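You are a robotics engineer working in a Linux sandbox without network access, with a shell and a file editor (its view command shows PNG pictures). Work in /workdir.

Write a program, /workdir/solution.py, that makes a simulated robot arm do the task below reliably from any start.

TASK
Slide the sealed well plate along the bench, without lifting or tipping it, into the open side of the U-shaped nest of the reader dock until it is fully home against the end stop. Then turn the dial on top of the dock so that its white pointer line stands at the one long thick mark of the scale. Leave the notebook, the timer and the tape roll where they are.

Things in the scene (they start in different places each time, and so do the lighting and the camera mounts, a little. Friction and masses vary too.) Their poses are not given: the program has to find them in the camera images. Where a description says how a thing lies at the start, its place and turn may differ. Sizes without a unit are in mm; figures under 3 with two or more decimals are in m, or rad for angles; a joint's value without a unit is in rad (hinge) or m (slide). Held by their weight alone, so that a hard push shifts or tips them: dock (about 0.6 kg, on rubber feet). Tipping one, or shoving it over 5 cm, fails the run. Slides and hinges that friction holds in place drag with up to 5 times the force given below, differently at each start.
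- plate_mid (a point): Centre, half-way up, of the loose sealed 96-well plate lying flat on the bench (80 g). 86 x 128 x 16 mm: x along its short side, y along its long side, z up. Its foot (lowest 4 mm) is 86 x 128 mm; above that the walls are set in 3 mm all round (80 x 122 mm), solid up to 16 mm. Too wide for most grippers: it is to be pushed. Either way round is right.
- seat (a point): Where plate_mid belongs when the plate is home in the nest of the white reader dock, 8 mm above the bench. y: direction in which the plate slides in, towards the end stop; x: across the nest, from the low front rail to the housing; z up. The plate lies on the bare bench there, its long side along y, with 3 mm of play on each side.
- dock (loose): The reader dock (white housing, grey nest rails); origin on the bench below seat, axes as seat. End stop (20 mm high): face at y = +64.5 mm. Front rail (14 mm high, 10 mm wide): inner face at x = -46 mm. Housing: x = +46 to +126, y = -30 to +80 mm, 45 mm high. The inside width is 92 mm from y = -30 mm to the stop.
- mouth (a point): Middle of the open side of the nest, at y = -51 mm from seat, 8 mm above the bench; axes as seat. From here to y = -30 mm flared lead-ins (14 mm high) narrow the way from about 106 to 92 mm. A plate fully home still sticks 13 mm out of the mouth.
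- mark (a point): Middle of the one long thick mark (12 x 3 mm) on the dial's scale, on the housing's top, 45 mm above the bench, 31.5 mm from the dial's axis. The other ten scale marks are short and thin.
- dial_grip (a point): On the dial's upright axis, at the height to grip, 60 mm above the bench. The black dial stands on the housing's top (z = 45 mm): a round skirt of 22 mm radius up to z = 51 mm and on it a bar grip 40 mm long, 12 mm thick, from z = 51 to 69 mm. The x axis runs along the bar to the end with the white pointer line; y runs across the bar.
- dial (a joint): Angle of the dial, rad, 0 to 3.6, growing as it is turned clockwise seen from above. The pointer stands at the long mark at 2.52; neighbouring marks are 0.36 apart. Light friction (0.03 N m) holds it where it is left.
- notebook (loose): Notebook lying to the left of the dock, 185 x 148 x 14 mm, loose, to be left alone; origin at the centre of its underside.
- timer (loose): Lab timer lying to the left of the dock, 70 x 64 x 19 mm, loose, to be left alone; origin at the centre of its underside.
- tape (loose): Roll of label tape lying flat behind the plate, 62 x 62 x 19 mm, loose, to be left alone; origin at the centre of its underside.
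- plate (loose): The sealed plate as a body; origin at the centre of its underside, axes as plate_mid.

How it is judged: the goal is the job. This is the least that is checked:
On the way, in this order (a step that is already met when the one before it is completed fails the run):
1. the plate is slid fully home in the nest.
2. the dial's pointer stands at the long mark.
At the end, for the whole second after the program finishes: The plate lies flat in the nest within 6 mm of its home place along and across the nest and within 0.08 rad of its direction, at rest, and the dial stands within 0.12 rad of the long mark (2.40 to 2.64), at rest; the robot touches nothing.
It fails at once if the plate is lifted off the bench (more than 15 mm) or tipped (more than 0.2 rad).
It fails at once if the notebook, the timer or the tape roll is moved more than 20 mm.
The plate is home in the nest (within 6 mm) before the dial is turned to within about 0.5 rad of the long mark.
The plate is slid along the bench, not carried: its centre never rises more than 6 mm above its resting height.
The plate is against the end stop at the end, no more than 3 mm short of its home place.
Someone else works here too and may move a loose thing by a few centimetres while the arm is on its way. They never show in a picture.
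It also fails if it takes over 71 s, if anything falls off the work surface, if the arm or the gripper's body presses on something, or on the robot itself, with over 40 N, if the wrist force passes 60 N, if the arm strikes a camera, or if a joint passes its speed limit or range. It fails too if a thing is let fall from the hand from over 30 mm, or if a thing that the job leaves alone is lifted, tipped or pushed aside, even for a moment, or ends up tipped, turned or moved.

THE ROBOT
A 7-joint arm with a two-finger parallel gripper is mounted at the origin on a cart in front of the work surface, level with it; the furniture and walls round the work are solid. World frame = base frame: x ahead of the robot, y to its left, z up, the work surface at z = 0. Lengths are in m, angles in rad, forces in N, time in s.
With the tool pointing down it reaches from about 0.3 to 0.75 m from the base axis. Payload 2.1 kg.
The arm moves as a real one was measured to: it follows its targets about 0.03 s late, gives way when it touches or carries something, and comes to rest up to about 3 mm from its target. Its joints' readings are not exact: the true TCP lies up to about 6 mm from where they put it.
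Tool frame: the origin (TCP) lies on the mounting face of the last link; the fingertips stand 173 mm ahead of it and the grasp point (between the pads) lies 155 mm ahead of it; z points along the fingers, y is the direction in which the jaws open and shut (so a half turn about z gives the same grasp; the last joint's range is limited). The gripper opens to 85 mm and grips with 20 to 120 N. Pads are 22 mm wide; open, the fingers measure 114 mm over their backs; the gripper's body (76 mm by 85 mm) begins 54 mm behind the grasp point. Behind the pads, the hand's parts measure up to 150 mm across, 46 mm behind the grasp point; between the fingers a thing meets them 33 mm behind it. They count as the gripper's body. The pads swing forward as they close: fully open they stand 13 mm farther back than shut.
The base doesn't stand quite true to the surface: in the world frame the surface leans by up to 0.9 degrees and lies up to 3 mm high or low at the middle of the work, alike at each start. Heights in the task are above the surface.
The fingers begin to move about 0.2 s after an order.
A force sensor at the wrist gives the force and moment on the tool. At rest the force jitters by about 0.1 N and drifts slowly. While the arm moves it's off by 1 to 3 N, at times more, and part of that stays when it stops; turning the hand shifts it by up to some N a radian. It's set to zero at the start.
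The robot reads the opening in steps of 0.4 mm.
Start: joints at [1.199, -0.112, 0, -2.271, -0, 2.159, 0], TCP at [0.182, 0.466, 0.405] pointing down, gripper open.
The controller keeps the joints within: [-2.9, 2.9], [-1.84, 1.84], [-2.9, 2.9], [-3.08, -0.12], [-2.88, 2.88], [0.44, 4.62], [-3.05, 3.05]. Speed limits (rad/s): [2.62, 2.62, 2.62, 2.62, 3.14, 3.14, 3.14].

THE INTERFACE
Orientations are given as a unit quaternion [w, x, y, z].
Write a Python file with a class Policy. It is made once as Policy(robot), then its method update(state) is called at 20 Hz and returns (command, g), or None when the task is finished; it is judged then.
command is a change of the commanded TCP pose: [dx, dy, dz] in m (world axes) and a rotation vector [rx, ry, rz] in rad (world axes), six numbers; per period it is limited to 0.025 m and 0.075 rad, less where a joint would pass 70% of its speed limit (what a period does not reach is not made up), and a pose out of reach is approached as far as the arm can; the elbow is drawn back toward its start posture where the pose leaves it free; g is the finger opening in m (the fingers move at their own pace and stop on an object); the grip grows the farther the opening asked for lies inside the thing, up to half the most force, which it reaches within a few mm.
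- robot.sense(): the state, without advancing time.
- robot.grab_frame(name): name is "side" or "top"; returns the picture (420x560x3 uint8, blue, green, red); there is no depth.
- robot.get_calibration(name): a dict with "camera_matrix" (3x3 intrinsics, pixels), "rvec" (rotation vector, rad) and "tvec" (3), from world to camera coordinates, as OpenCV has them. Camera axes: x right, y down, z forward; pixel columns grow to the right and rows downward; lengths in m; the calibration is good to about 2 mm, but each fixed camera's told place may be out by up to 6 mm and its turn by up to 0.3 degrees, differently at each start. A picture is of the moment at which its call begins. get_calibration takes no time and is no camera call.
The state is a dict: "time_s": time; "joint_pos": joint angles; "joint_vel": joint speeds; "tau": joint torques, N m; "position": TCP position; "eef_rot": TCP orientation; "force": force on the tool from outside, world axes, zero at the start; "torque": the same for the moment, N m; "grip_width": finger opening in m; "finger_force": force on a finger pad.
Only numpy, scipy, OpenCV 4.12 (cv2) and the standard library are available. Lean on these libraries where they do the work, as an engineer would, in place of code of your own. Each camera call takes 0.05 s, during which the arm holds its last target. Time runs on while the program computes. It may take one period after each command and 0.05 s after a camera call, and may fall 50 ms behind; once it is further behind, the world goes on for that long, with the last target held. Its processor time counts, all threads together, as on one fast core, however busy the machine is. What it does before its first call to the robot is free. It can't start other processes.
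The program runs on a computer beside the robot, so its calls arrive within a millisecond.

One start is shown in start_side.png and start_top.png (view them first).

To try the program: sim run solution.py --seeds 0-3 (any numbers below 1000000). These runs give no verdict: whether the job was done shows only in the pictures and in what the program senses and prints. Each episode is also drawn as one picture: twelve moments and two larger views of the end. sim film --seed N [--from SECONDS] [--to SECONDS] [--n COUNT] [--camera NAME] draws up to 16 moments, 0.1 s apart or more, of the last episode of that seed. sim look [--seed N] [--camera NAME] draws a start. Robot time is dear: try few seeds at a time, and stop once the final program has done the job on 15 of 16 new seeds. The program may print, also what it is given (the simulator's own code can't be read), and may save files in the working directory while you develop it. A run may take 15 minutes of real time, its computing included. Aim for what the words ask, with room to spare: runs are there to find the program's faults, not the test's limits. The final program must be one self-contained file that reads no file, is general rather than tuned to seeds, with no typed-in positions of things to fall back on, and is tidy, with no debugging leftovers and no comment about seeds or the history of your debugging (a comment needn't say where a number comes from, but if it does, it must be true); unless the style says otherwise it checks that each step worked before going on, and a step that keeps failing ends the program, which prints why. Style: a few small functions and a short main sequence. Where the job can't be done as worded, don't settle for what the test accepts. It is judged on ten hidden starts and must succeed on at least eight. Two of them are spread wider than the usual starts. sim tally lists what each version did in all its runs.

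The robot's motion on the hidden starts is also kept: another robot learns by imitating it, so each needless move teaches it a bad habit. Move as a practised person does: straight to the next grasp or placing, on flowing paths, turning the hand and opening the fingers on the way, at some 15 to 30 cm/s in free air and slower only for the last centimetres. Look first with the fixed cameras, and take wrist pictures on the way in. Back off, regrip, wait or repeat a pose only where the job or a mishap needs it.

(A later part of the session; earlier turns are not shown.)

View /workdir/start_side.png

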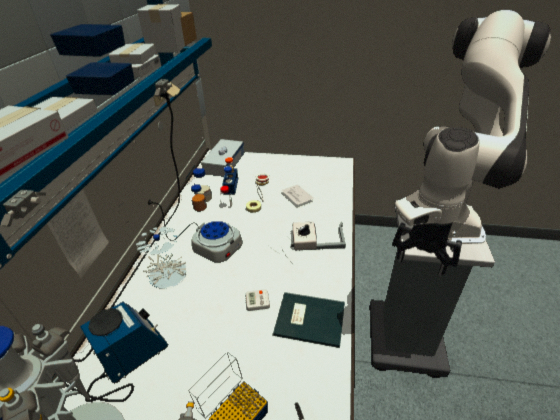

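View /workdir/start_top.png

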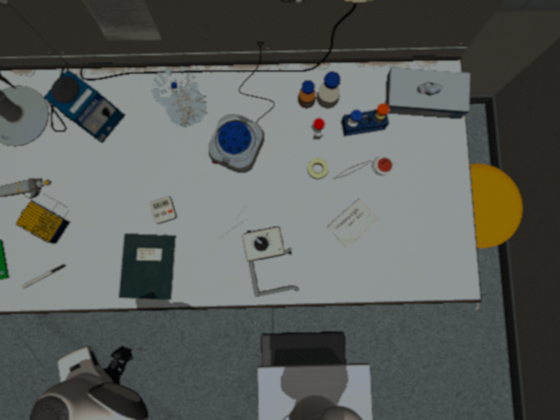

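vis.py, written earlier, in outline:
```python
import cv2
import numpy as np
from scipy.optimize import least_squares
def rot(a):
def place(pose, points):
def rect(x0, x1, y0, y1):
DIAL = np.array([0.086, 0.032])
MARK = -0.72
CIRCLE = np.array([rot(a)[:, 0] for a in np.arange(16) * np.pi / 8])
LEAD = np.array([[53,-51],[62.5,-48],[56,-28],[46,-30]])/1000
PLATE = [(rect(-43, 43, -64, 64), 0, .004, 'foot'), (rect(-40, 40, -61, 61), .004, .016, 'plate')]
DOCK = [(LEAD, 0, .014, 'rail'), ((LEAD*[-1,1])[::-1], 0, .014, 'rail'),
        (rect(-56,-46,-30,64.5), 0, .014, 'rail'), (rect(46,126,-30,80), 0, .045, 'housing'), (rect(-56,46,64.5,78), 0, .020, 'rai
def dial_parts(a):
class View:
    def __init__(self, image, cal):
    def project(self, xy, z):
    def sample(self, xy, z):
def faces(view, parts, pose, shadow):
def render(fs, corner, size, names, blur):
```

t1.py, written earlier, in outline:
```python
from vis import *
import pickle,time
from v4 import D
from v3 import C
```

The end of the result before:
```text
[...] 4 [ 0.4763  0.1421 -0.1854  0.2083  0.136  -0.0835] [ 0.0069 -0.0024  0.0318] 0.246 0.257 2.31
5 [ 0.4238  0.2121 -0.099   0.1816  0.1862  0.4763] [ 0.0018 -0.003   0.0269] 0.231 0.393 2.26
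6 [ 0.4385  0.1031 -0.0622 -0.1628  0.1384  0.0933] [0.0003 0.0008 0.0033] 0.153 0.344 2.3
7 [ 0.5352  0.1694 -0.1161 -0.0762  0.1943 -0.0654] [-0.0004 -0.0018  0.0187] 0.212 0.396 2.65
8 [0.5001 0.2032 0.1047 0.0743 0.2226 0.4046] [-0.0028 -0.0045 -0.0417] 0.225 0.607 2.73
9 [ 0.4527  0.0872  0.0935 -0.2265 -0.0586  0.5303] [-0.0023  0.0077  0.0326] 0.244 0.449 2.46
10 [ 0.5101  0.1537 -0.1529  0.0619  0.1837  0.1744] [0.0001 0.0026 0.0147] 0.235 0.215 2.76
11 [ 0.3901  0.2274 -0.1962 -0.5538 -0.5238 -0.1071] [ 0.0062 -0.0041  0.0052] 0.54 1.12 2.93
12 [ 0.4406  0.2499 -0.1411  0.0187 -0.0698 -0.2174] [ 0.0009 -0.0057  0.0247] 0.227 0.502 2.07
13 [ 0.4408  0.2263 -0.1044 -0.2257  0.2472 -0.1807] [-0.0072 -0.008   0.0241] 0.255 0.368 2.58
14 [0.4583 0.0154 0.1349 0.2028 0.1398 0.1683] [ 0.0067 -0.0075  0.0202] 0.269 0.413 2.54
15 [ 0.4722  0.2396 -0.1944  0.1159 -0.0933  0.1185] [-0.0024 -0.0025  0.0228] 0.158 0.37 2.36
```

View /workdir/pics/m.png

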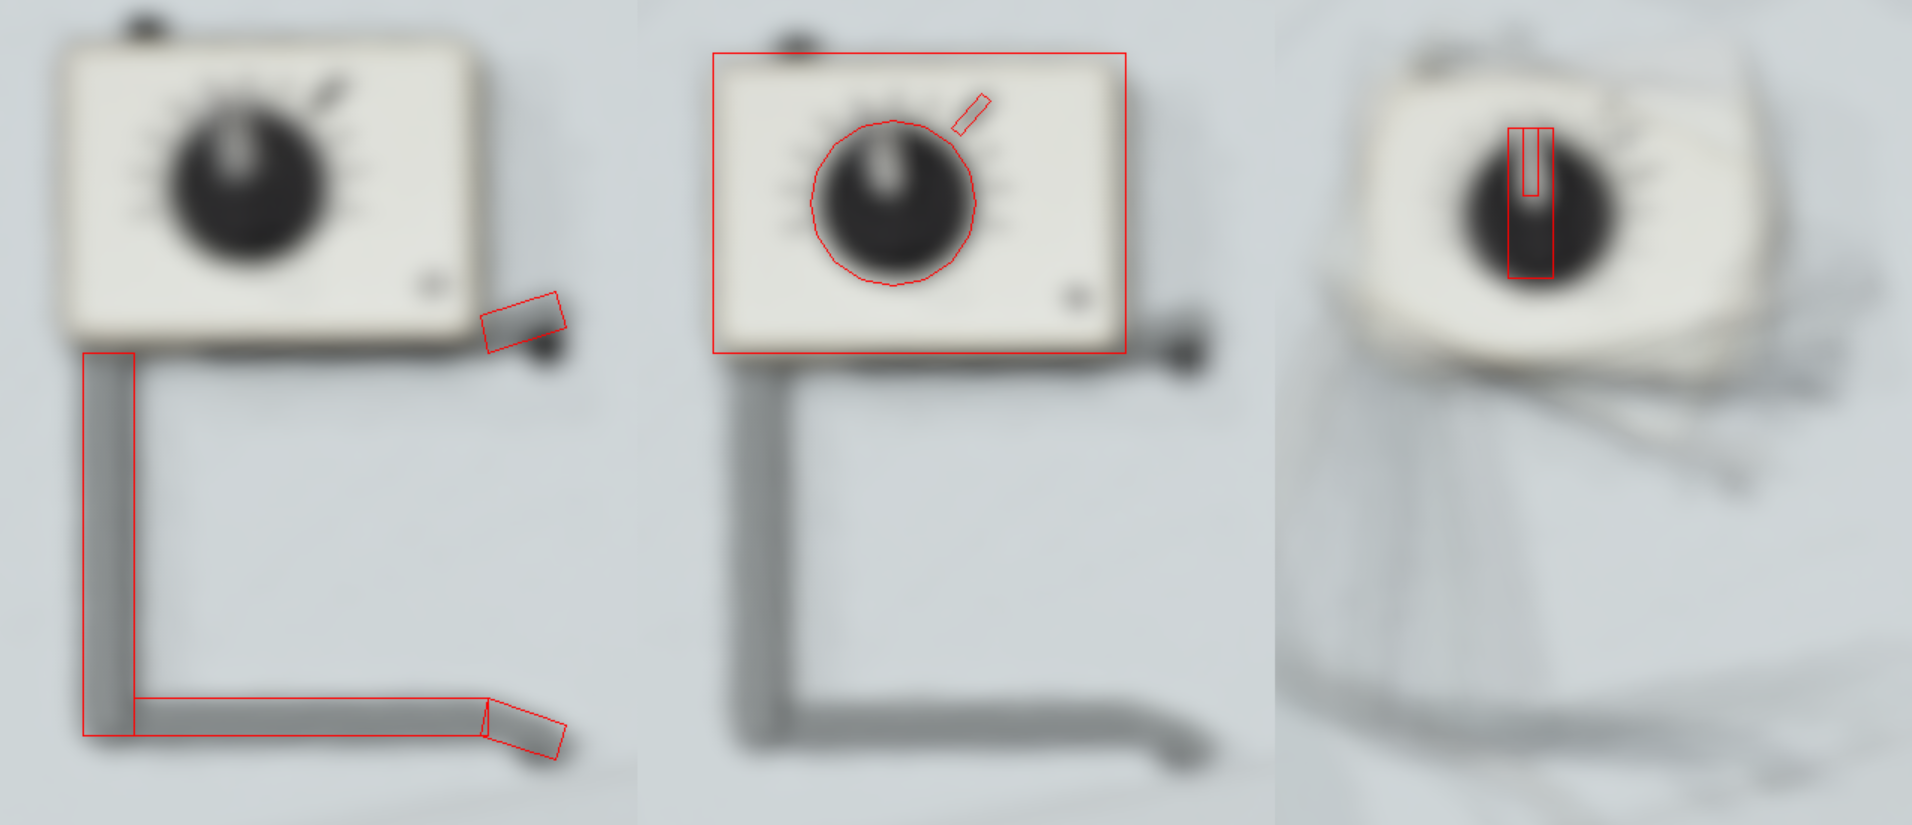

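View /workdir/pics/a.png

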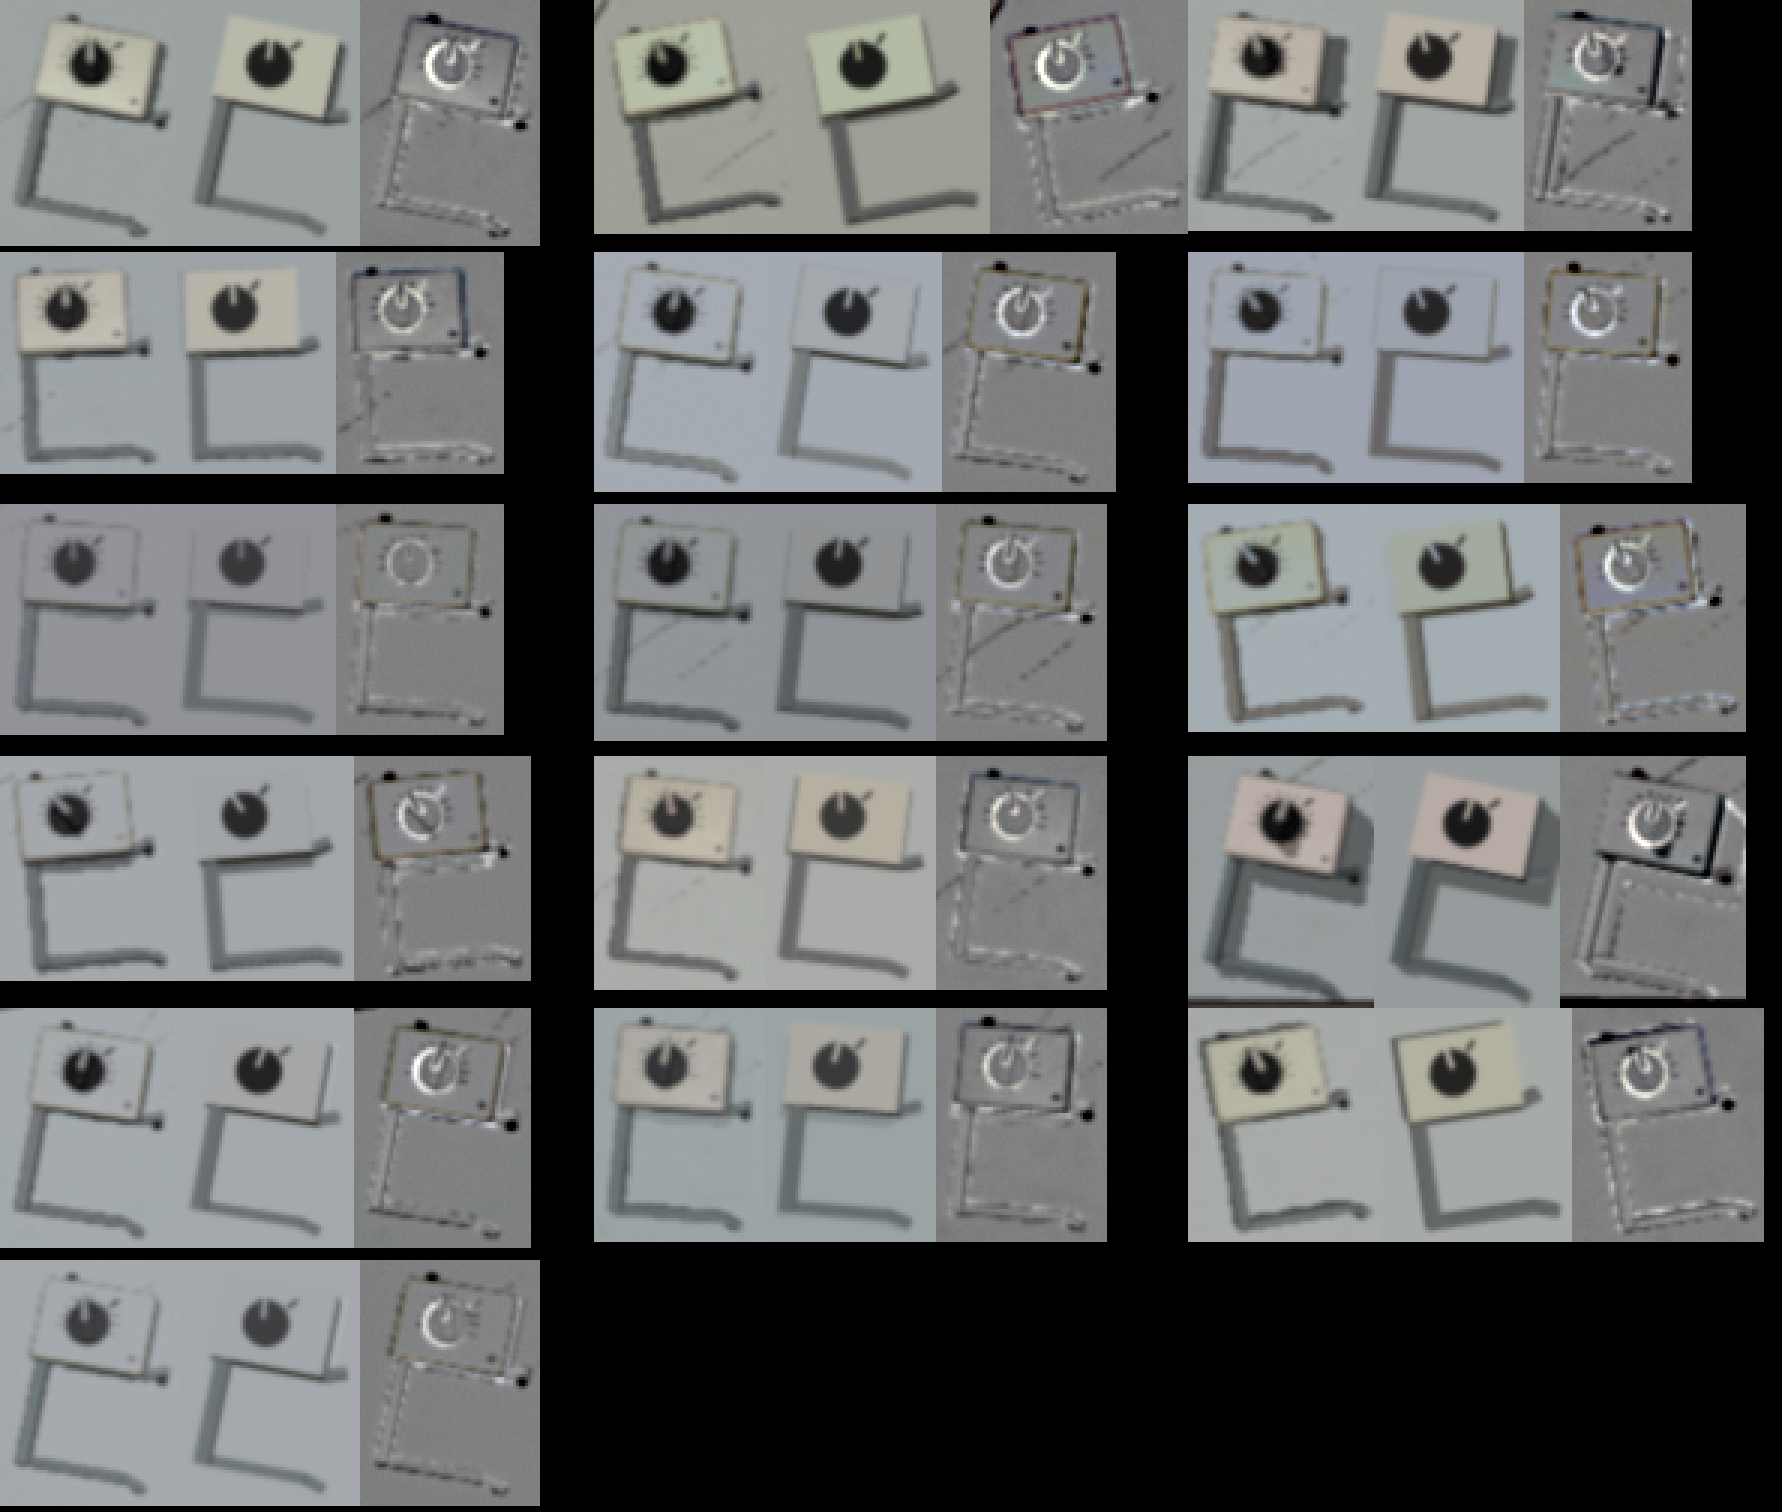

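```bash
cd /workdir; cat > exp1.py <<'E'
import numpy as np, cv2, pickle
from scipy.spatial.transform import Rotation as Ro
def rot(a): return np.array([[np.cos(a), -np.sin(a)], [np.sin(a), np.cos(a)]])
def down(yaw): return Ro.from_euler('z',yaw)*Ro.from_euler('x',np.pi)
class Policy:
    def __init__(s,r):
        s.r=r; s.gen=s.main(); s.log=[]; s.fr=[]; s.g=.085; s.tag=''
    def update(s,st):
        s.st=st
        s.log.append((s.tag,st,getattr(s,'cur',None)))
        try: return next(s.gen)
        except StopIteration:
            pickle.dump((s.log,s.fr,{n:s.r.get_calibration(n) for n in('top','side')}),open('data/exp1.pk','wb')); return None
    def snap(s,t):
        s.fr.append((t,s.r.sense(),s.r.grab_frame('top'),s.r.grab_frame('side')))
    def step(s,p):
        d=p-s.cur; s.cur=p.copy()
        return np.r_[d[:3],0,0,d[3]],s.g
    def go(s,p,T):
        a=s.cur.copy(); n=int(T*20)
        for i in range(1,n+1):
            u=i/n; u=u*u*(3-2*u)
            yield s.step(a+(np.array(p)-a)*u)
    def wait(s,n):
        for i in range(n): yield s.step(s.cur)
    def touch(s):
        s.tag='touch'
        yield from s.wait(4); f0=s.st['force'][2]
        while s.st['force'][2]-f0<6 and s.cur[2]>.15:
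            yield s.step(s.cur-[0,0,.0005,0])
        print('touch',s.st['position'],s.cur,s.st['force'],s.st['grip_width'])
        s.tag='up'
    def main(s):
        s.cur=np.r_[.182,.466,.405,1.199]
        P=np.array([.505,-.228,-.344]); s.g=.05
        hand=lambda P,b,z:np.r_[P[:2]+rot(P[2])@[0,-b],z,P[2]+np.pi/2]
        s.snap('start')
        s.tag='go'
        yield from s.go(hand(P,.09,.25),3.5); s.snap('hover')
        yield from s.go(hand(P,.09,.185),.8)
        yield from s.touch()
        z=s.cur[2]+.009
        yield from s.go(hand(P,.09,z),.3); s.snap('down')
        s.tag='push'
        P[:2]+=rot(P[2])@[0,.02]
        yield from s.go(hand(P,.072,z),.8); yield from s.wait(3); s.snap('A')
        for t,k,L in((.5,7,.05),(-.8,-12,.04),(1.,12,.04),(.3,14,.04),(0,0,.02),(-.3,0,.04)):
            for i in range(int(L/.0025)):
                P[:2]+=rot(P[2]+k*.00125)@[t*.0025,.0025]; P[2]+=k*.0025
                yield s.step(hand(P,.072,z))
            yield from s.wait(3); s.snap(str((t,k,L))); print(P)
        yield from s.go(hand(P,.09,.2),.6)
        for xy in((.4,-.28),(.6,-.28),(.64,-.02),(.4,.22)):
            s.tag='go'
            yield from s.go(s.cur*[1,1,0,1]+[0,0,.25,0],.5)
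            yield from s.go([*xy,.25,1.57],1.5)
            s.snap('hov')
            yield from s.go([*xy,.183,1.57],.7)
            yield from s.touch()
        s.tag='cam'
        yield from s.go([.4,.22,.3,1.57],.7)
        for i in range(30):
            if i%6==5: s.r.grab_frame('side')
            yield s.step(s.cur+[0,-.008*min(1,(i+1)/4,(30-i)/4),0,0])
        s.tag='grip'; s.g=0
        yield from s.wait(25)
E
sim run exp1.py --seeds 1 --film; ls pics
```

```text
seed 1: ran (35.8 s)
  peaks (forces smoothed over 0.04 s; joint_speed as a share of its limit): {'wrist_N': 7.29, 'joint_speed': 0.42}
  printed:
    touch [ 0.47409743 -0.31289962  0.17245857] [ 0.47464701 -0.31272719  0.1715      1.22679633] [-2.72207971  1.69664974  6.12867266] 0.050181
    [ 0.54463075 -0.16431817  0.006     ]
    [ 0.52298604 -0.11843021 -0.474     ]
    [ 0.57071127 -0.08907774  0.006     ]
    [ 0.5709362  -0.04785856  0.566     ]
    [ 0.56021099 -0.03097751  0.566     ]
    [ 0.52863195 -0.00365052  0.566     ]
    touch [ 0.39910708 -0.27996949  0.17210669] [ 0.4    -0.28    0.1705  1.57  ] [-2.97297694  1.94778005  6.32593733] 0.050181
    touch [ 0.59910731 -0.27997615  0.17359466] [ 0.6    -0.28    0.1705  1.57  ] [-2.08784193  1.0680117   6.77988229] 0.050181
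    touch [ 0.63895046 -0.02047769  0.17495684] [ 0.64  -0.02   0.172  1.57 ] [-2.26534624 -0.08591193  6.67831617] 0.050181
    touch [0.39920382 0.21915226 0.17458727] [0.4   0.22  0.173 1.57 ] [-3.03247631 -1.42075296  7.10168676] 0.050181
seed 1 drawn, picture: /workdir/pics/film_17_1.png
1 run
a.png
all.png
b.png
dside.png
dtop.png
film_17_1.png
look_1.png
m.png
m14.png
m45.png
m69.png
o0.png
o1.png
o2.png
o3.png
```

```bash
cd /workdir; python3 -c "import matplotlib" ; cat > a1.py <<'E'
import pickle,numpy as np,cv2
from vis import *
from t1 import tile
from scipy.spatial.transform import Rotation as Ro
np.set_printoptions(precision=4,suppress=True,linewidth=200)
log,fr,cal=pickle.load(open('data/exp1.pk','rb'))
for i,(t,st,c) in enumerate(log):
    if c is None: continue
    nxt=[l[0] for l in log[i:i+9]]
    if (t=='touch' and nxt[-1]!='touch' and i<420) or (t=='push' and i%3==0) or t=='cam' or (t=='grip' and i<len(log)-10) or (t=='go' and i<90 and i%5==0):
        r=Ro.from_quat(st['eef_rot'],scalar_first=True).as_matrix()
        print(t,round(st['time_s'],2),(st['position']-c[:3])*1e3,round(st['position'][2],4),st['force'].round(1),round(np.arctan2(r[1,0],r[0,0])-c[3],3),r[:2,2],st['grip_width'],st['joint_vel'][0].round(2))
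L=[]
for t,st,a,b in fr[:11]:
    for n,im in(('top',a),('side',b)):
        v=View(im,cal[n]); u=v.project(st['position'][:2]+[0,.04],0.03).astype(int) if t!='start' else np.array([100,100])
        L.append(im[u[1]-45:u[1]+45,u[0]-45:u[0]+45]*1.2)
tile(L[2:],'pics/a.png',6,3.5)
E
python3 a1.py
```

View /workdir/pics/a.png

View /workdir/pics/film_17_1.png

```text
go 0.35 [-1.2931  4.5557 -0.8375] 0.4019 [-0.7  0.9  0.6] -0.003 [-0.0025 -0.0047] 0.07974500000000001 -0.06
go 0.6 [-1.3774  5.6399  0.2666] 0.3967 [-0.3  0.9  0.3] -0.004 [-0.0027 -0.0047] 0.050181 -0.12
go 0.85 [-1.4856  7.3341  0.4269] 0.3871 [-1.  -0.  -0.6] -0.005 [-0.0033 -0.0053] 0.050181 -0.21
go 1.1 [-1.9099  8.201   0.8379] 0.3751 [-2.   0.6 -0. ] -0.005 [-0.0038 -0.0049] 0.050181 -0.34
go 1.35 [-2.3719  8.6512  1.1403] 0.361 [-0.2  0.4  0.9] -0.006 [-0.0042 -0.0036] 0.050181 -0.51
go 1.6 [-3.0738  8.7268  1.4562] 0.3455 [-1.4  3.1 -1.9] -0.006 [-0.0037 -0.0023] 0.050181 -0.63
go 1.85 [-4.6167  8.3077  2.6737] 0.3302 [1.1 1.2 4.3] -0.006 [-0.0009  0.001 ] 0.050181 -0.57
go 2.1 [-5.6701  8.1641  1.9528] 0.313 [-0.   0.8 -0.2] -0.006 [0.0011 0.001 ] 0.050181 -0.35
go 2.35 [-6.0064  7.4538  1.9929] 0.2972 [-0.1  0.9  1.1] -0.005 [ 0.0029 -0.0037] 0.050181 -0.15
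go 2.6 [-5.8001  6.9652  1.7985] 0.2825 [-0.7  1.2  0.9] -0.005 [ 0.0025 -0.0057] 0.050181 -0.13
go 2.85 [-4.5182  5.7335  1.0627] 0.2694 [ 1.  -0.4  0.2] -0.004 [ 0.0041 -0.0107] 0.050181 -0.66
go 3.1 [-3.8061  4.1175  0.7374] 0.2593 [ 0.1 -0.6 -0.3] -0.003 [ 0.002  -0.0092] 0.050181 -0.66
go 3.35 [-2.5983  2.1075  0.0548] 0.2523 [-0.9 -1.3 -0.5] -0.003 [ 0.0009 -0.0077] 0.050181 -0.44
go 3.6 [-0.9604 -0.593  -0.6056] 0.2494 [ 0.3 -0.4 -0.8] -0.002 [ 0.0037 -0.0027] 0.050181 -0.23
go 3.95 [-0.5287  0.1388  5.1237] 0.24 [-1.3 -0.4 -1. ] -0.001 [0.0013 0.0017] 0.050181 -0.28
go 4.2 [-0.9236  0.8575  2.0421] 0.2076 [-0.1 -0.2 -0.1] -0.002 [-0.0043 -0.0038] 0.050181 -0.24
go 4.45 [-1.225   0.1573 -0.3987] 0.1853 [-0.3 -0.1 -0. ] -0.003 [-0.0019 -0.0029] 0.050181 -0.18
touch 5.7 [-0.4331 -0.2038  0.3628] 0.1754 [-0.1 -0.  -0.2] -0.0 [0.0011 0.0001] 0.050181 -0.09
touch 5.75 [-0.4777 -0.1856  0.3279] 0.1748 [ 0.1  0.7 -0.1] -0.0 [0.0011 0.0001] 0.050181 -0.09
touch 5.8 [-0.5206 -0.1852  0.2881] 0.1743 [0.1 0.1 0.1] -0.0 [0.001 0.   ] 0.050181 -0.09
touch 5.85 [-0.52   -0.1767  0.303 ] 0.1738 [0.  0.1 0. ] -0.0 [ 0.001 -0.   ] 0.050181 -0.09
touch 5.9 [-0.5395 -0.1409  0.2932] 0.1733 [-0.2  0.3  0. ] -0.0 [0.001 0.   ] 0.050181 -0.08
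touch 5.95 [-0.5525 -0.1191  0.2829] 0.1728 [-0.4  0.2 -0.3] -0.0 [ 0.001 -0.   ] 0.050181 -0.08
touch 6.0 [-0.5447 -0.1714  0.4894] 0.1725 [-3.6  1.3  5.2] -0.0 [ 0.0014 -0.0002] 0.050181 -0.07
touch 6.05 [-0.5496 -0.1724  0.9586] 0.1725 [-2.7  1.7  6.1] -0.0 [ 0.0013 -0.    ] 0.050181 -0.07
push 6.6 [-0.9992 -2.029  -0.7092] 0.1798 [-0.3 -0.1 -0.5] -0.0 [0.0005 0.0006] 0.050181 -0.02
push 6.75 [-0.1433 -2.9668 -1.441 ] 0.1791 [ 0.6 -0.2  0.3] -0.0 [0.0012 0.001 ] 0.050181 0.01
push 6.9 [-0.3121 -2.9512 -1.339 ] 0.1792 [-0.1 -0.4 -0.6] 0.0 [0.0013 0.0012] 0.050181 0.06
push 7.05 [-0.0426 -1.9951 -1.1819] 0.1793 [ 0.6  0.  -0.4] 0.0 [0.0013 0.0011] 0.050181 0.05
push 7.2 [ 0.308  -0.9892 -1.1702] 0.1793 [-0.4  0.3 -0.1] -0.0 [0.0013 0.0007] 0.050181 0.0
push 7.35 [ 0.4671 -0.2947 -1.1547] 0.1793 [-0.3 -0.2  0. ] -0.0 [ 0.0007 -0.0005] 0.050181 -0.04
push 7.6 [-4.093  -1.9432 -0.7253] 0.1798 [-1.2 -0.7 -0.6] -0.009 [ 0.0013 -0.0024] 0.050181 -0.02
push 7.75 [-2.3719  0.7298  0.421 ] 0.1809 [-0.5 -1.1  1.5] -0.008 [ 0.0049 -0.003 ] 0.050181 -0.0
push 7.9 [-2.4707 -0.5709 -0.3905] 0.1801 [-0.6 -0.4  0.4] -0.008 [ 0.0038 -0.0034] 0.050181 -0.02
push 8.05 [-2.6064 -0.6016 -0.2259] 0.1803 [-1.   1.1 -1. ] -0.008 [ 0.0042 -0.0029] 0.050181 0.0
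push 8.2 [-2.4319 -0.5758 -0.1487] 0.1804 [ 0.1  1.2 -0.6] -0.008 [ 0.0044 -0.0025] 0.050181 0.0
push 8.35 [-2.572  -1.2086 -0.1241] 0.1804 [-0.7 -0.   0.2] -0.008 [ 0.0046 -0.002 ] 0.050181 0.01
push 8.5 [-2.5035 -1.3151 -0.1362] 0.1804 [ 0.3 -0.2 -0.3] -0.008 [ 0.0048 -0.0016] 0.050181 0.03
push 8.65 [ 0.1707  1.1074 -0.4138] 0.1801 [-0.   0.5 -0.3] 0.0 [ 0.004  -0.0006] 0.050181 -0.02
push 8.9 [ 4.5781 -5.0506 -2.1578] 0.1783 [-0.2 -1.5 -1.9] 0.011 [-0.0024  0.0029] 0.050181 0.14
push 9.05 [ 2.5471 -2.5396 -1.4041] 0.1791 [ 0.9  0.2 -0.8] 0.011 [-0.      0.0016] 0.050181 0.18
push 9.2 [ 2.7195 -3.0388 -1.0664] 0.1794 [1.  0.2 1.1] 0.011 [-0.0006  0.0016] 0.050181 0.15
push 9.35 [ 2.496  -3.6806 -1.5587] 0.1789 [-0.5 -1.4  0.1] 0.011 [-0.0006  0.0015] 0.050181 0.18
push 9.5 [ 2.255  -3.1316 -1.355 ] 0.1791 [-0.4 -0.  -1. ] 0.011 [-0.0007  0.0016] 0.050181 0.19
push 9.65 [-0.7694  2.4426 -1.061 ] 0.1794 [-0.4  1.1 -0.1] 0.001 [0.0007 0.0003] 0.050181 0.02
push 9.9 [-7.2782 -0.4183  0.3735] 0.1809 [-2.  -1.3 -0.5] -0.012 [ 0.0051 -0.0042] 0.050181 -0.04
push 10.05 [-3.73    1.0947  0.2368] 0.1807 [2.3 0.8 1.5] -0.012 [ 0.0055 -0.0034] 0.050181 -0.05
push 10.2 [-4.0495 -0.3718 -0.4218] 0.1801 [-0.2 -0.2  1.5] -0.013 [ 0.0047 -0.0033] 0.050181 -0.06
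push 10.35 [-4.3529 -0.3656  0.0301] 0.1805 [ 0.6 -0.9  0.6] -0.012 [ 0.0053 -0.0032] 0.050181 -0.01
push 10.5 [-3.877  -0.226  -0.1162] 0.1804 [ 1.1 -0.5 -0.6] -0.012 [ 0.0051 -0.003 ] 0.050181 -0.0
push 10.65 [-0.0532  1.1233 -0.3211] 0.1802 [ 1.8  0.9 -0.3] 0.001 [ 0.0051 -0.0015] 0.050181 0.0
push 10.9 [-2.9253 -3.0154 -1.1944] 0.1793 [-0.7 -0.8  0.5] -0.018 [ 0.0016 -0.0012] 0.050181 -0.0
push 11.05 [-3.3544 -0.9457  0.447 ] 0.1809 [-1.3  0.1  1.7] -0.014 [ 0.0063 -0.0016] 0.050181 0.02
push 11.2 [-2.1655 -1.0763 -0.3344] 0.1802 [-0.   0.3  0.9] -0.014 [ 0.0048 -0.0016] 0.050181 0.0
push 11.35 [-2.4569 -2.1036 -0.4043] 0.1801 [0.6 1.3 0. ] -0.014 [ 0.005  -0.0012] 0.050181 0.01
push 11.5 [-2.0587 -1.5454 -0.2623] 0.1802 [-0.2 -0.4 -0.4] -0.014 [ 0.005  -0.0007] 0.050181 0.03
push 11.65 [-1.7628 -1.9759 -0.2281] 0.1803 [-0.1 -1.2  0.4] -0.014 [ 0.005  -0.0006] 0.050181 0.03
push 11.8 [-0.3681  1.4542 -0.4023] 0.1801 [0.4 1.2 0.1] 0.001 [ 0.0041 -0.0003] 0.050181 -0.0
push 12.05 [ 1.9541 -3.1174 -1.5807] 0.1789 [ 1.3 -0.8  0.1] 0.001 [0.0003 0.0006] 0.050181 0.1
push 12.2 [ 1.6146 -0.8665 -1.3905] 0.1791 [0.2 1.1 0.3] 0.001 [0.0005 0.0007] 0.050181 0.1
push 12.35 [ 0.234  -0.0843 -1.0528] 0.1794 [ 0.4  0.5 -0.2] 0.001 [0.0007 0.0005] 0.050181 0.07
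push 12.6 [ 1.5002 -2.1757 -1.182 ] 0.1793 [ 0.7 -0.1  0.6] -0.002 [ 0.001  -0.0007] 0.050181 0.01
push 12.75 [ 2.6346 -2.0654 -1.4535] 0.179 [-0.2 -0.8  0.8] 0.001 [0.0001 0.0008] 0.050181 0.1
push 12.9 [ 1.688  -0.8904 -1.213 ] 0.1793 [1.6 0.7 0.2] 0.001 [0.0003 0.0005] 0.050181 0.06
push 13.05 [ 2.0373 -1.8957 -1.2141] 0.1793 [0.  0.2 0.7] 0.001 [0.0005 0.0005] 0.050181 0.07
push 13.2 [ 2.0265 -1.5487 -1.1923] 0.1793 [0.3 0.2 0.8] 0.001 [0.0004 0.0005] 0.050181 0.08
push 13.35 [ 1.9654 -1.4435 -1.2247] 0.1793 [ 1.   0.1 -0.3] 0.001 [0.0003 0.0005] 0.050181 0.07
push 13.5 [-0.5021  0.3447 -1.0154] 0.1795 [0.  0.6 0. ] 0.0 [ 0.0015 -0.0001] 0.050181 0.02
push 13.75 [-1.1412  0.8955 -3.0509] 0.1805 [ 0.6  0.5 -0.1] -0.002 [ 0.0041 -0.0009] 0.050181 0.01
push 13.9 [-1.1356  0.9982 -3.3592] 0.1869 [ 0.6  0.1 -0.1] -0.002 [ 0.006  -0.0024] 0.050181 -0.01
push 14.05 [-0.6272  0.6487 -1.6125] 0.1953 [ 0.5 -0.4  0.9] -0.002 [ 0.0053 -0.0027] 0.050181 -0.02
push 14.2 [-0.1178 -0.4465 -0.8773] 0.1991 [0.7 0.  0.8] -0.002 [ 0.0043 -0.0023] 0.050181 -0.0
touch 18.1 [-0.9316  0.0483  0.4018] 0.1744 [0.6 0.2 0.1] -0.001 [ 0.0014 -0.0001] 0.050181 -0.03
touch 18.15 [-0.8891  0.1042  0.393 ] 0.1739 [ 0.3  0.2 -0.1] -0.0 [ 0.0014 -0.0001] 0.050181 -0.03
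touch 18.2 [-0.9072  0.1182  0.3874] 0.1734 [0.4 0.2 0.3] -0.0 [ 0.0013 -0.    ] 0.050181 -0.03
touch 18.25 [-0.9323  0.0862  0.3987] 0.1729 [ 0.4 -0.1  0.5] -0.0 [ 0.0013 -0.0001] 0.050181 -0.02
touch 18.3 [-0.9088  0.1279  0.387 ] 0.1724 [0.4 0.3 0. ] -0.0 [ 0.0013 -0.    ] 0.050181 -0.03
touch 18.35 [-0.8443  0.1144  0.5932] 0.1721 [-3.   1.5  5.6] -0.0 [ 0.0017 -0.0002] 0.050181 -0.02
touch 18.4 [-0.8839  0.057   1.1085] 0.1721 [-2.4  1.4  5.1] 0.0 [ 0.0017 -0.0001] 0.050181 -0.03
touch 18.45 [-0.8929  0.0305  1.6067] 0.1721 [-3.   1.9  6.3] 0.0 [0.0017 0.    ] 0.050181 -0.03
cam 30.85 [-0.7996 -0.8376 -0.2266] 0.1746 [-2.8 -1.5  5. ] -0.002 [ 0.0013 -0.0011] 0.050181 0.02
cam 30.9 [-0.6171 -0.7328 -4.8494] 0.1752 [-0.1 -0.1 -0.8] -0.002 [ 0.0019 -0.0003] 0.050181 0.01
cam 30.95 [ 0.0536 -0.5462 -9.9962] 0.178 [ 0.5 -0.7 -3.3] -0.002 [0.0041 0.0015] 0.050181 0.0
cam 31.0 [  1.0639  -0.4311 -13.4128] 0.1848 [ 0.2 -1.2 -2.8] -0.002 [0.0057 0.0022] 0.050181 0.01
cam 31.05 [  2.1324  -0.3586 -13.9191] 0.1961 [ 0.3  1.3 -2.4] -0.002 [0.0071 0.002 ] 0.050181 0.0
cam 31.1 [  2.8109  -0.2817 -11.9477] 0.211 [ 2.3  0.4 -2.9] -0.002 [0.0084 0.0017] 0.050181 -0.0
cam 31.15 [ 2.7127 -0.1582 -8.9016] 0.2276 [ 0.5  0.1 -1.1] -0.002 [0.0094 0.0014] 0.050181 0.01
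cam 31.2 [ 2.0213 -0.1249 -6.1783] 0.2438 [1.  1.9 1.2] -0.002 [0.0096 0.001 ] 0.050181 0.02
cam 31.25 [ 1.0111 -0.2424 -4.5729] 0.2584 [0.5 1.4 2.3] -0.002 [0.0093 0.0005] 0.050181 0.03
cam 31.3 [ 0.008  -0.4992 -3.9691] 0.2709 [0.3 1.4 1.6] -0.002 [0.0089 0.0003] 0.050181 0.02
cam 31.35 [-0.5421 -0.7055 -3.5939] 0.2814 [-0.1  0.2  2. ] -0.002 [0.0085 0.0001] 0.050181 0.01
cam 31.4 [-0.6056 -0.7215 -2.7239] 0.2902 [-0.7  0.1  2.4] -0.002 [ 0.0081 -0.0001] 0.050181 0.0
cam 31.45 [-0.4183 -0.6381 -0.9905] 0.2972 [-0.8 -0.2  2.2] -0.002 [ 0.0074 -0.0005] 0.050181 0.01
cam 31.5 [-0.2765 -0.5102  1.6026] 0.3016 [-0.2  0.6  2.7] -0.002 [ 0.0063 -0.001 ] 0.050181 0.03
cam 31.55 [-0.2313  1.2365  2.9836] 0.303 [0.  0.8 1.8] -0.002 [ 0.005  -0.0016] 0.050181 0.02
cam 31.6 [-0.3056  3.6396  1.8598] 0.3019 [ 0.3  1.6 -0.3] -0.002 [ 0.0023 -0.0028] 0.050181 -0.0
cam 31.65 [-0.3545  5.7817 -0.1812] 0.2998 [-0.1  1.1 -0.3] -0.002 [-0.0013 -0.0042] 0.050181 -0.02
cam 31.7 [ 0.1918  7.4658 -2.0129] 0.298 [-1.4  0.9 -0.2] -0.002 [-0.0028 -0.0043] 0.050181 -0.11
cam 31.75 [ 1.01    6.7793 -2.8313] 0.2972 [-0.1  0.5 -0. ] -0.003 [-0.0025 -0.0035] 0.050181 -0.18
cam 31.85 [ 1.6553  0.3961 -1.3359] 0.2987 [ 0.1 -0.7  0.9] -0.004 [ 0.0004 -0.0012] 0.050181 -0.07
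cam 31.9 [ 1.133   4.1957 -0.4378] 0.2996 [0.4 0.5 0.4] -0.003 [ 0.0014 -0.0003] 0.050181 -0.05
cam 31.95 [ 0.4362  6.7721 -0.3175] 0.2997 [-0.6  2.3  0.3] -0.003 [ 0.0006 -0.    ] 0.050181 -0.1
cam 32.0 [ 0.0516  7.0267 -0.7527] 0.2992 [-1.   0.8 -0.2] -0.003 [-0.0016 -0.0003] 0.050181 -0.17
cam 32.05 [ 0.2397  5.6211 -1.1715] 0.2988 [-0.5  0.1 -1. ] -0.004 [-0.0028 -0.0006] 0.050181 -0.21
cam 32.1 [ 0.7619  3.8657 -1.2722] 0.2987 [-0.   0.4 -0.8] -0.005 [-0.0024 -0.0004] 0.050181 -0.21
cam 32.2 [ 1.0582  0.1721 -0.7319] 0.2993 [ 0.2 -0.7  0.3] -0.005 [-0.0004  0.0012] 0.050181 -0.04
cam 32.25 [ 0.6437  5.2683 -0.6707] 0.2993 [-1.1  1.3  0.4] -0.003 [-0.0004  0.0008] 0.050181 -0.06
cam 32.3 [ 0.2701  8.0667 -0.9797] 0.299 [0.2 2.5 0.2] -0.002 [-0.0014 -0.0001] 0.050181 -0.15
cam 32.35 [ 0.2666  7.7398 -1.2647] 0.2987 [-1.   1.8  0.4] -0.003 [-0.0023 -0.0008] 0.050181 -0.23
cam 32.4 [ 0.601   5.4671 -1.3   ] 0.2987 [ 0.5  0.4 -2. ] -0.005 [-0.0022 -0.0006] 0.050181 -0.27
cam 32.45 [ 0.9099  3.1998 -1.0984] 0.2989 [-0.6  1.  -0.4] -0.005 [-0.0015  0.0001] 0.050181 -0.25
cam 32.55 [ 0.7466 -0.1279 -0.4823] 0.2995 [ 0.1 -0.3  0.2] -0.005 [-0.0002  0.0015] 0.050181 -0.05
cam 32.6 [ 0.4091  5.3503 -0.5323] 0.2995 [ 0.4  1.5 -0.3] -0.002 [-0.0003  0.0009] 0.050181 -0.08
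cam 32.65 [ 0.2063  8.3678 -0.914 ] 0.2991 [ 0.2  2.  -0.7] -0.002 [-0.0011 -0.0002] 0.050181 -0.18
cam 32.7 [ 0.3194  7.9697 -1.2463] 0.2988 [-0.1  1.6 -0.2] -0.003 [-0.0019 -0.0008] 0.050181 -0.27
cam 32.75 [ 0.6162  5.4606 -1.2943] 0.2987 [-1.1 -0.2  1.4] -0.005 [-0.0017 -0.0005] 0.050181 -0.31
cam 32.8 [ 0.829   3.0058 -1.0663] 0.2989 [0.1 0.5 1. ] -0.005 [-0.001   0.0003] 0.050181 -0.28
cam 32.9 [ 0.5868 -0.2935 -0.4976] 0.2995 [0.4 0.2 0.8] -0.005 [0.0002 0.0017] 0.050181 -0.06
cam 32.95 [ 0.3614  5.3177 -0.5494] 0.2995 [-0.2  2.6  1.3] -0.002 [0.0002 0.0009] 0.050181 -0.09
cam 33.0 [ 0.2755  8.3757 -0.8644] 0.2991 [-1.4  3.6  1.7] -0.002 [-0.0005 -0.0002] 0.050181 -0.2
cam 33.05 [ 0.3642  7.97   -1.1663] 0.2988 [-0.4  2.5  0.6] -0.003 [-0.0012 -0.0007] 0.050181 -0.3
cam 33.1 [ 0.5285  3.7252 -1.2326] 0.2988 [-0.6 -1.1 -0. ] -0.005 [-0.0012 -0.0003] 0.050181 -0.31
cam 33.15 [ 0.6026 -1.1878 -1.0136] 0.299 [-1.  -1.1  0.6] -0.006 [-0.0005  0.0006] 0.050181 -0.24
cam 33.25 [ 0.4694 -3.9935 -0.5504] 0.2994 [ 0.5 -1.5  1.2] -0.004 [0.0007 0.0015] 0.050181 0.03
grip 33.3 [ 0.3504 -2.0575 -0.5699] 0.2994 [0.8 0.1 0.8] 0.0 [0.0006 0.0007] 0.050181 0.02
grip 33.35 [ 0.1818 -0.224  -0.6792] 0.2993 [-0.2  0.6  0.1] 0.001 [ 0.0003 -0.0003] 0.050181 0.0
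grip 33.4 [ 0.0744  0.6762 -0.755 ] 0.2992 [-0.2  0.6 -0.2] 0.001 [ 0.0001 -0.0009] 0.050181 -0.01
grip 33.45 [ 0.0818  0.5654 -0.7318] 0.2993 [0.7 0.5 0.4] 0.001 [ 0.0001 -0.0011] 0.050181 -0.05
grip 33.5 [ 0.0795 -0.1147 -0.7129] 0.2993 [0.  0.  0.2] -0.001 [ 0.0002 -0.0015] 0.043957 -0.08
grip 33.55 [ 0.1115 -0.7528 -0.6655] 0.2993 [-0.1  0.4 -0.1] -0.002 [ 0.0003 -0.0021] 0.036566 -0.07
grip 33.6 [ 0.1154 -0.9175 -0.6304] 0.2994 [-0.  -0.2  0. ] -0.002 [ 0.0004 -0.0025] 0.029175000000000003 -0.06
grip 33.65 [ 0.1123 -0.7105 -0.5891] 0.2994 [0.2 0.3 0.3] -0.002 [ 0.0005 -0.0027] 0.021784 -0.04
grip 33.7 [ 0.0937 -0.3361 -0.5717] 0.2994 [0.1 0.6 0.3] -0.002 [ 0.0005 -0.0026] 0.014393000000000001 -0.04
grip 33.75 [ 0.1105 -0.1028 -0.5039] 0.2995 [ 0.   0.3 -0.2] -0.002 [ 0.0006 -0.0025] 0.006613000000000001 -0.05
grip 33.8 [ 0.0849 -0.1001 -0.5143] 0.2995 [0.4 0.2 0.2] -0.002 [ 0.0006 -0.0025] 0.000389 -0.05
grip 33.85 [ 0.0594 -0.2123 -0.5049] 0.2995 [0.6 0.  0.2] -0.002 [ 0.0006 -0.0026] 0.0 -0.05
grip 33.9 [ 0.0504 -0.3803 -0.4861] 0.2995 [0.2 0.  0.2] -0.002 [ 0.0006 -0.0025] 0.0 -0.05
grip 33.95 [ 0.0403 -0.459  -0.4625] 0.2995 [ 0.1 -0.2  0.2] -0.002 [ 0.0006 -0.0025] 0.0 -0.05
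grip 34.0 [ 0.0227 -0.4676 -0.4648] 0.2995 [ 0.2 -0.1  0.3] -0.002 [ 0.0006 -0.0025] 0.0 -0.04
Traceback (most recent call last):
  File "<string>", line 1, in <module>
    import matplotlib
ModuleNotFoundError: No module named 'matplotlib'
```

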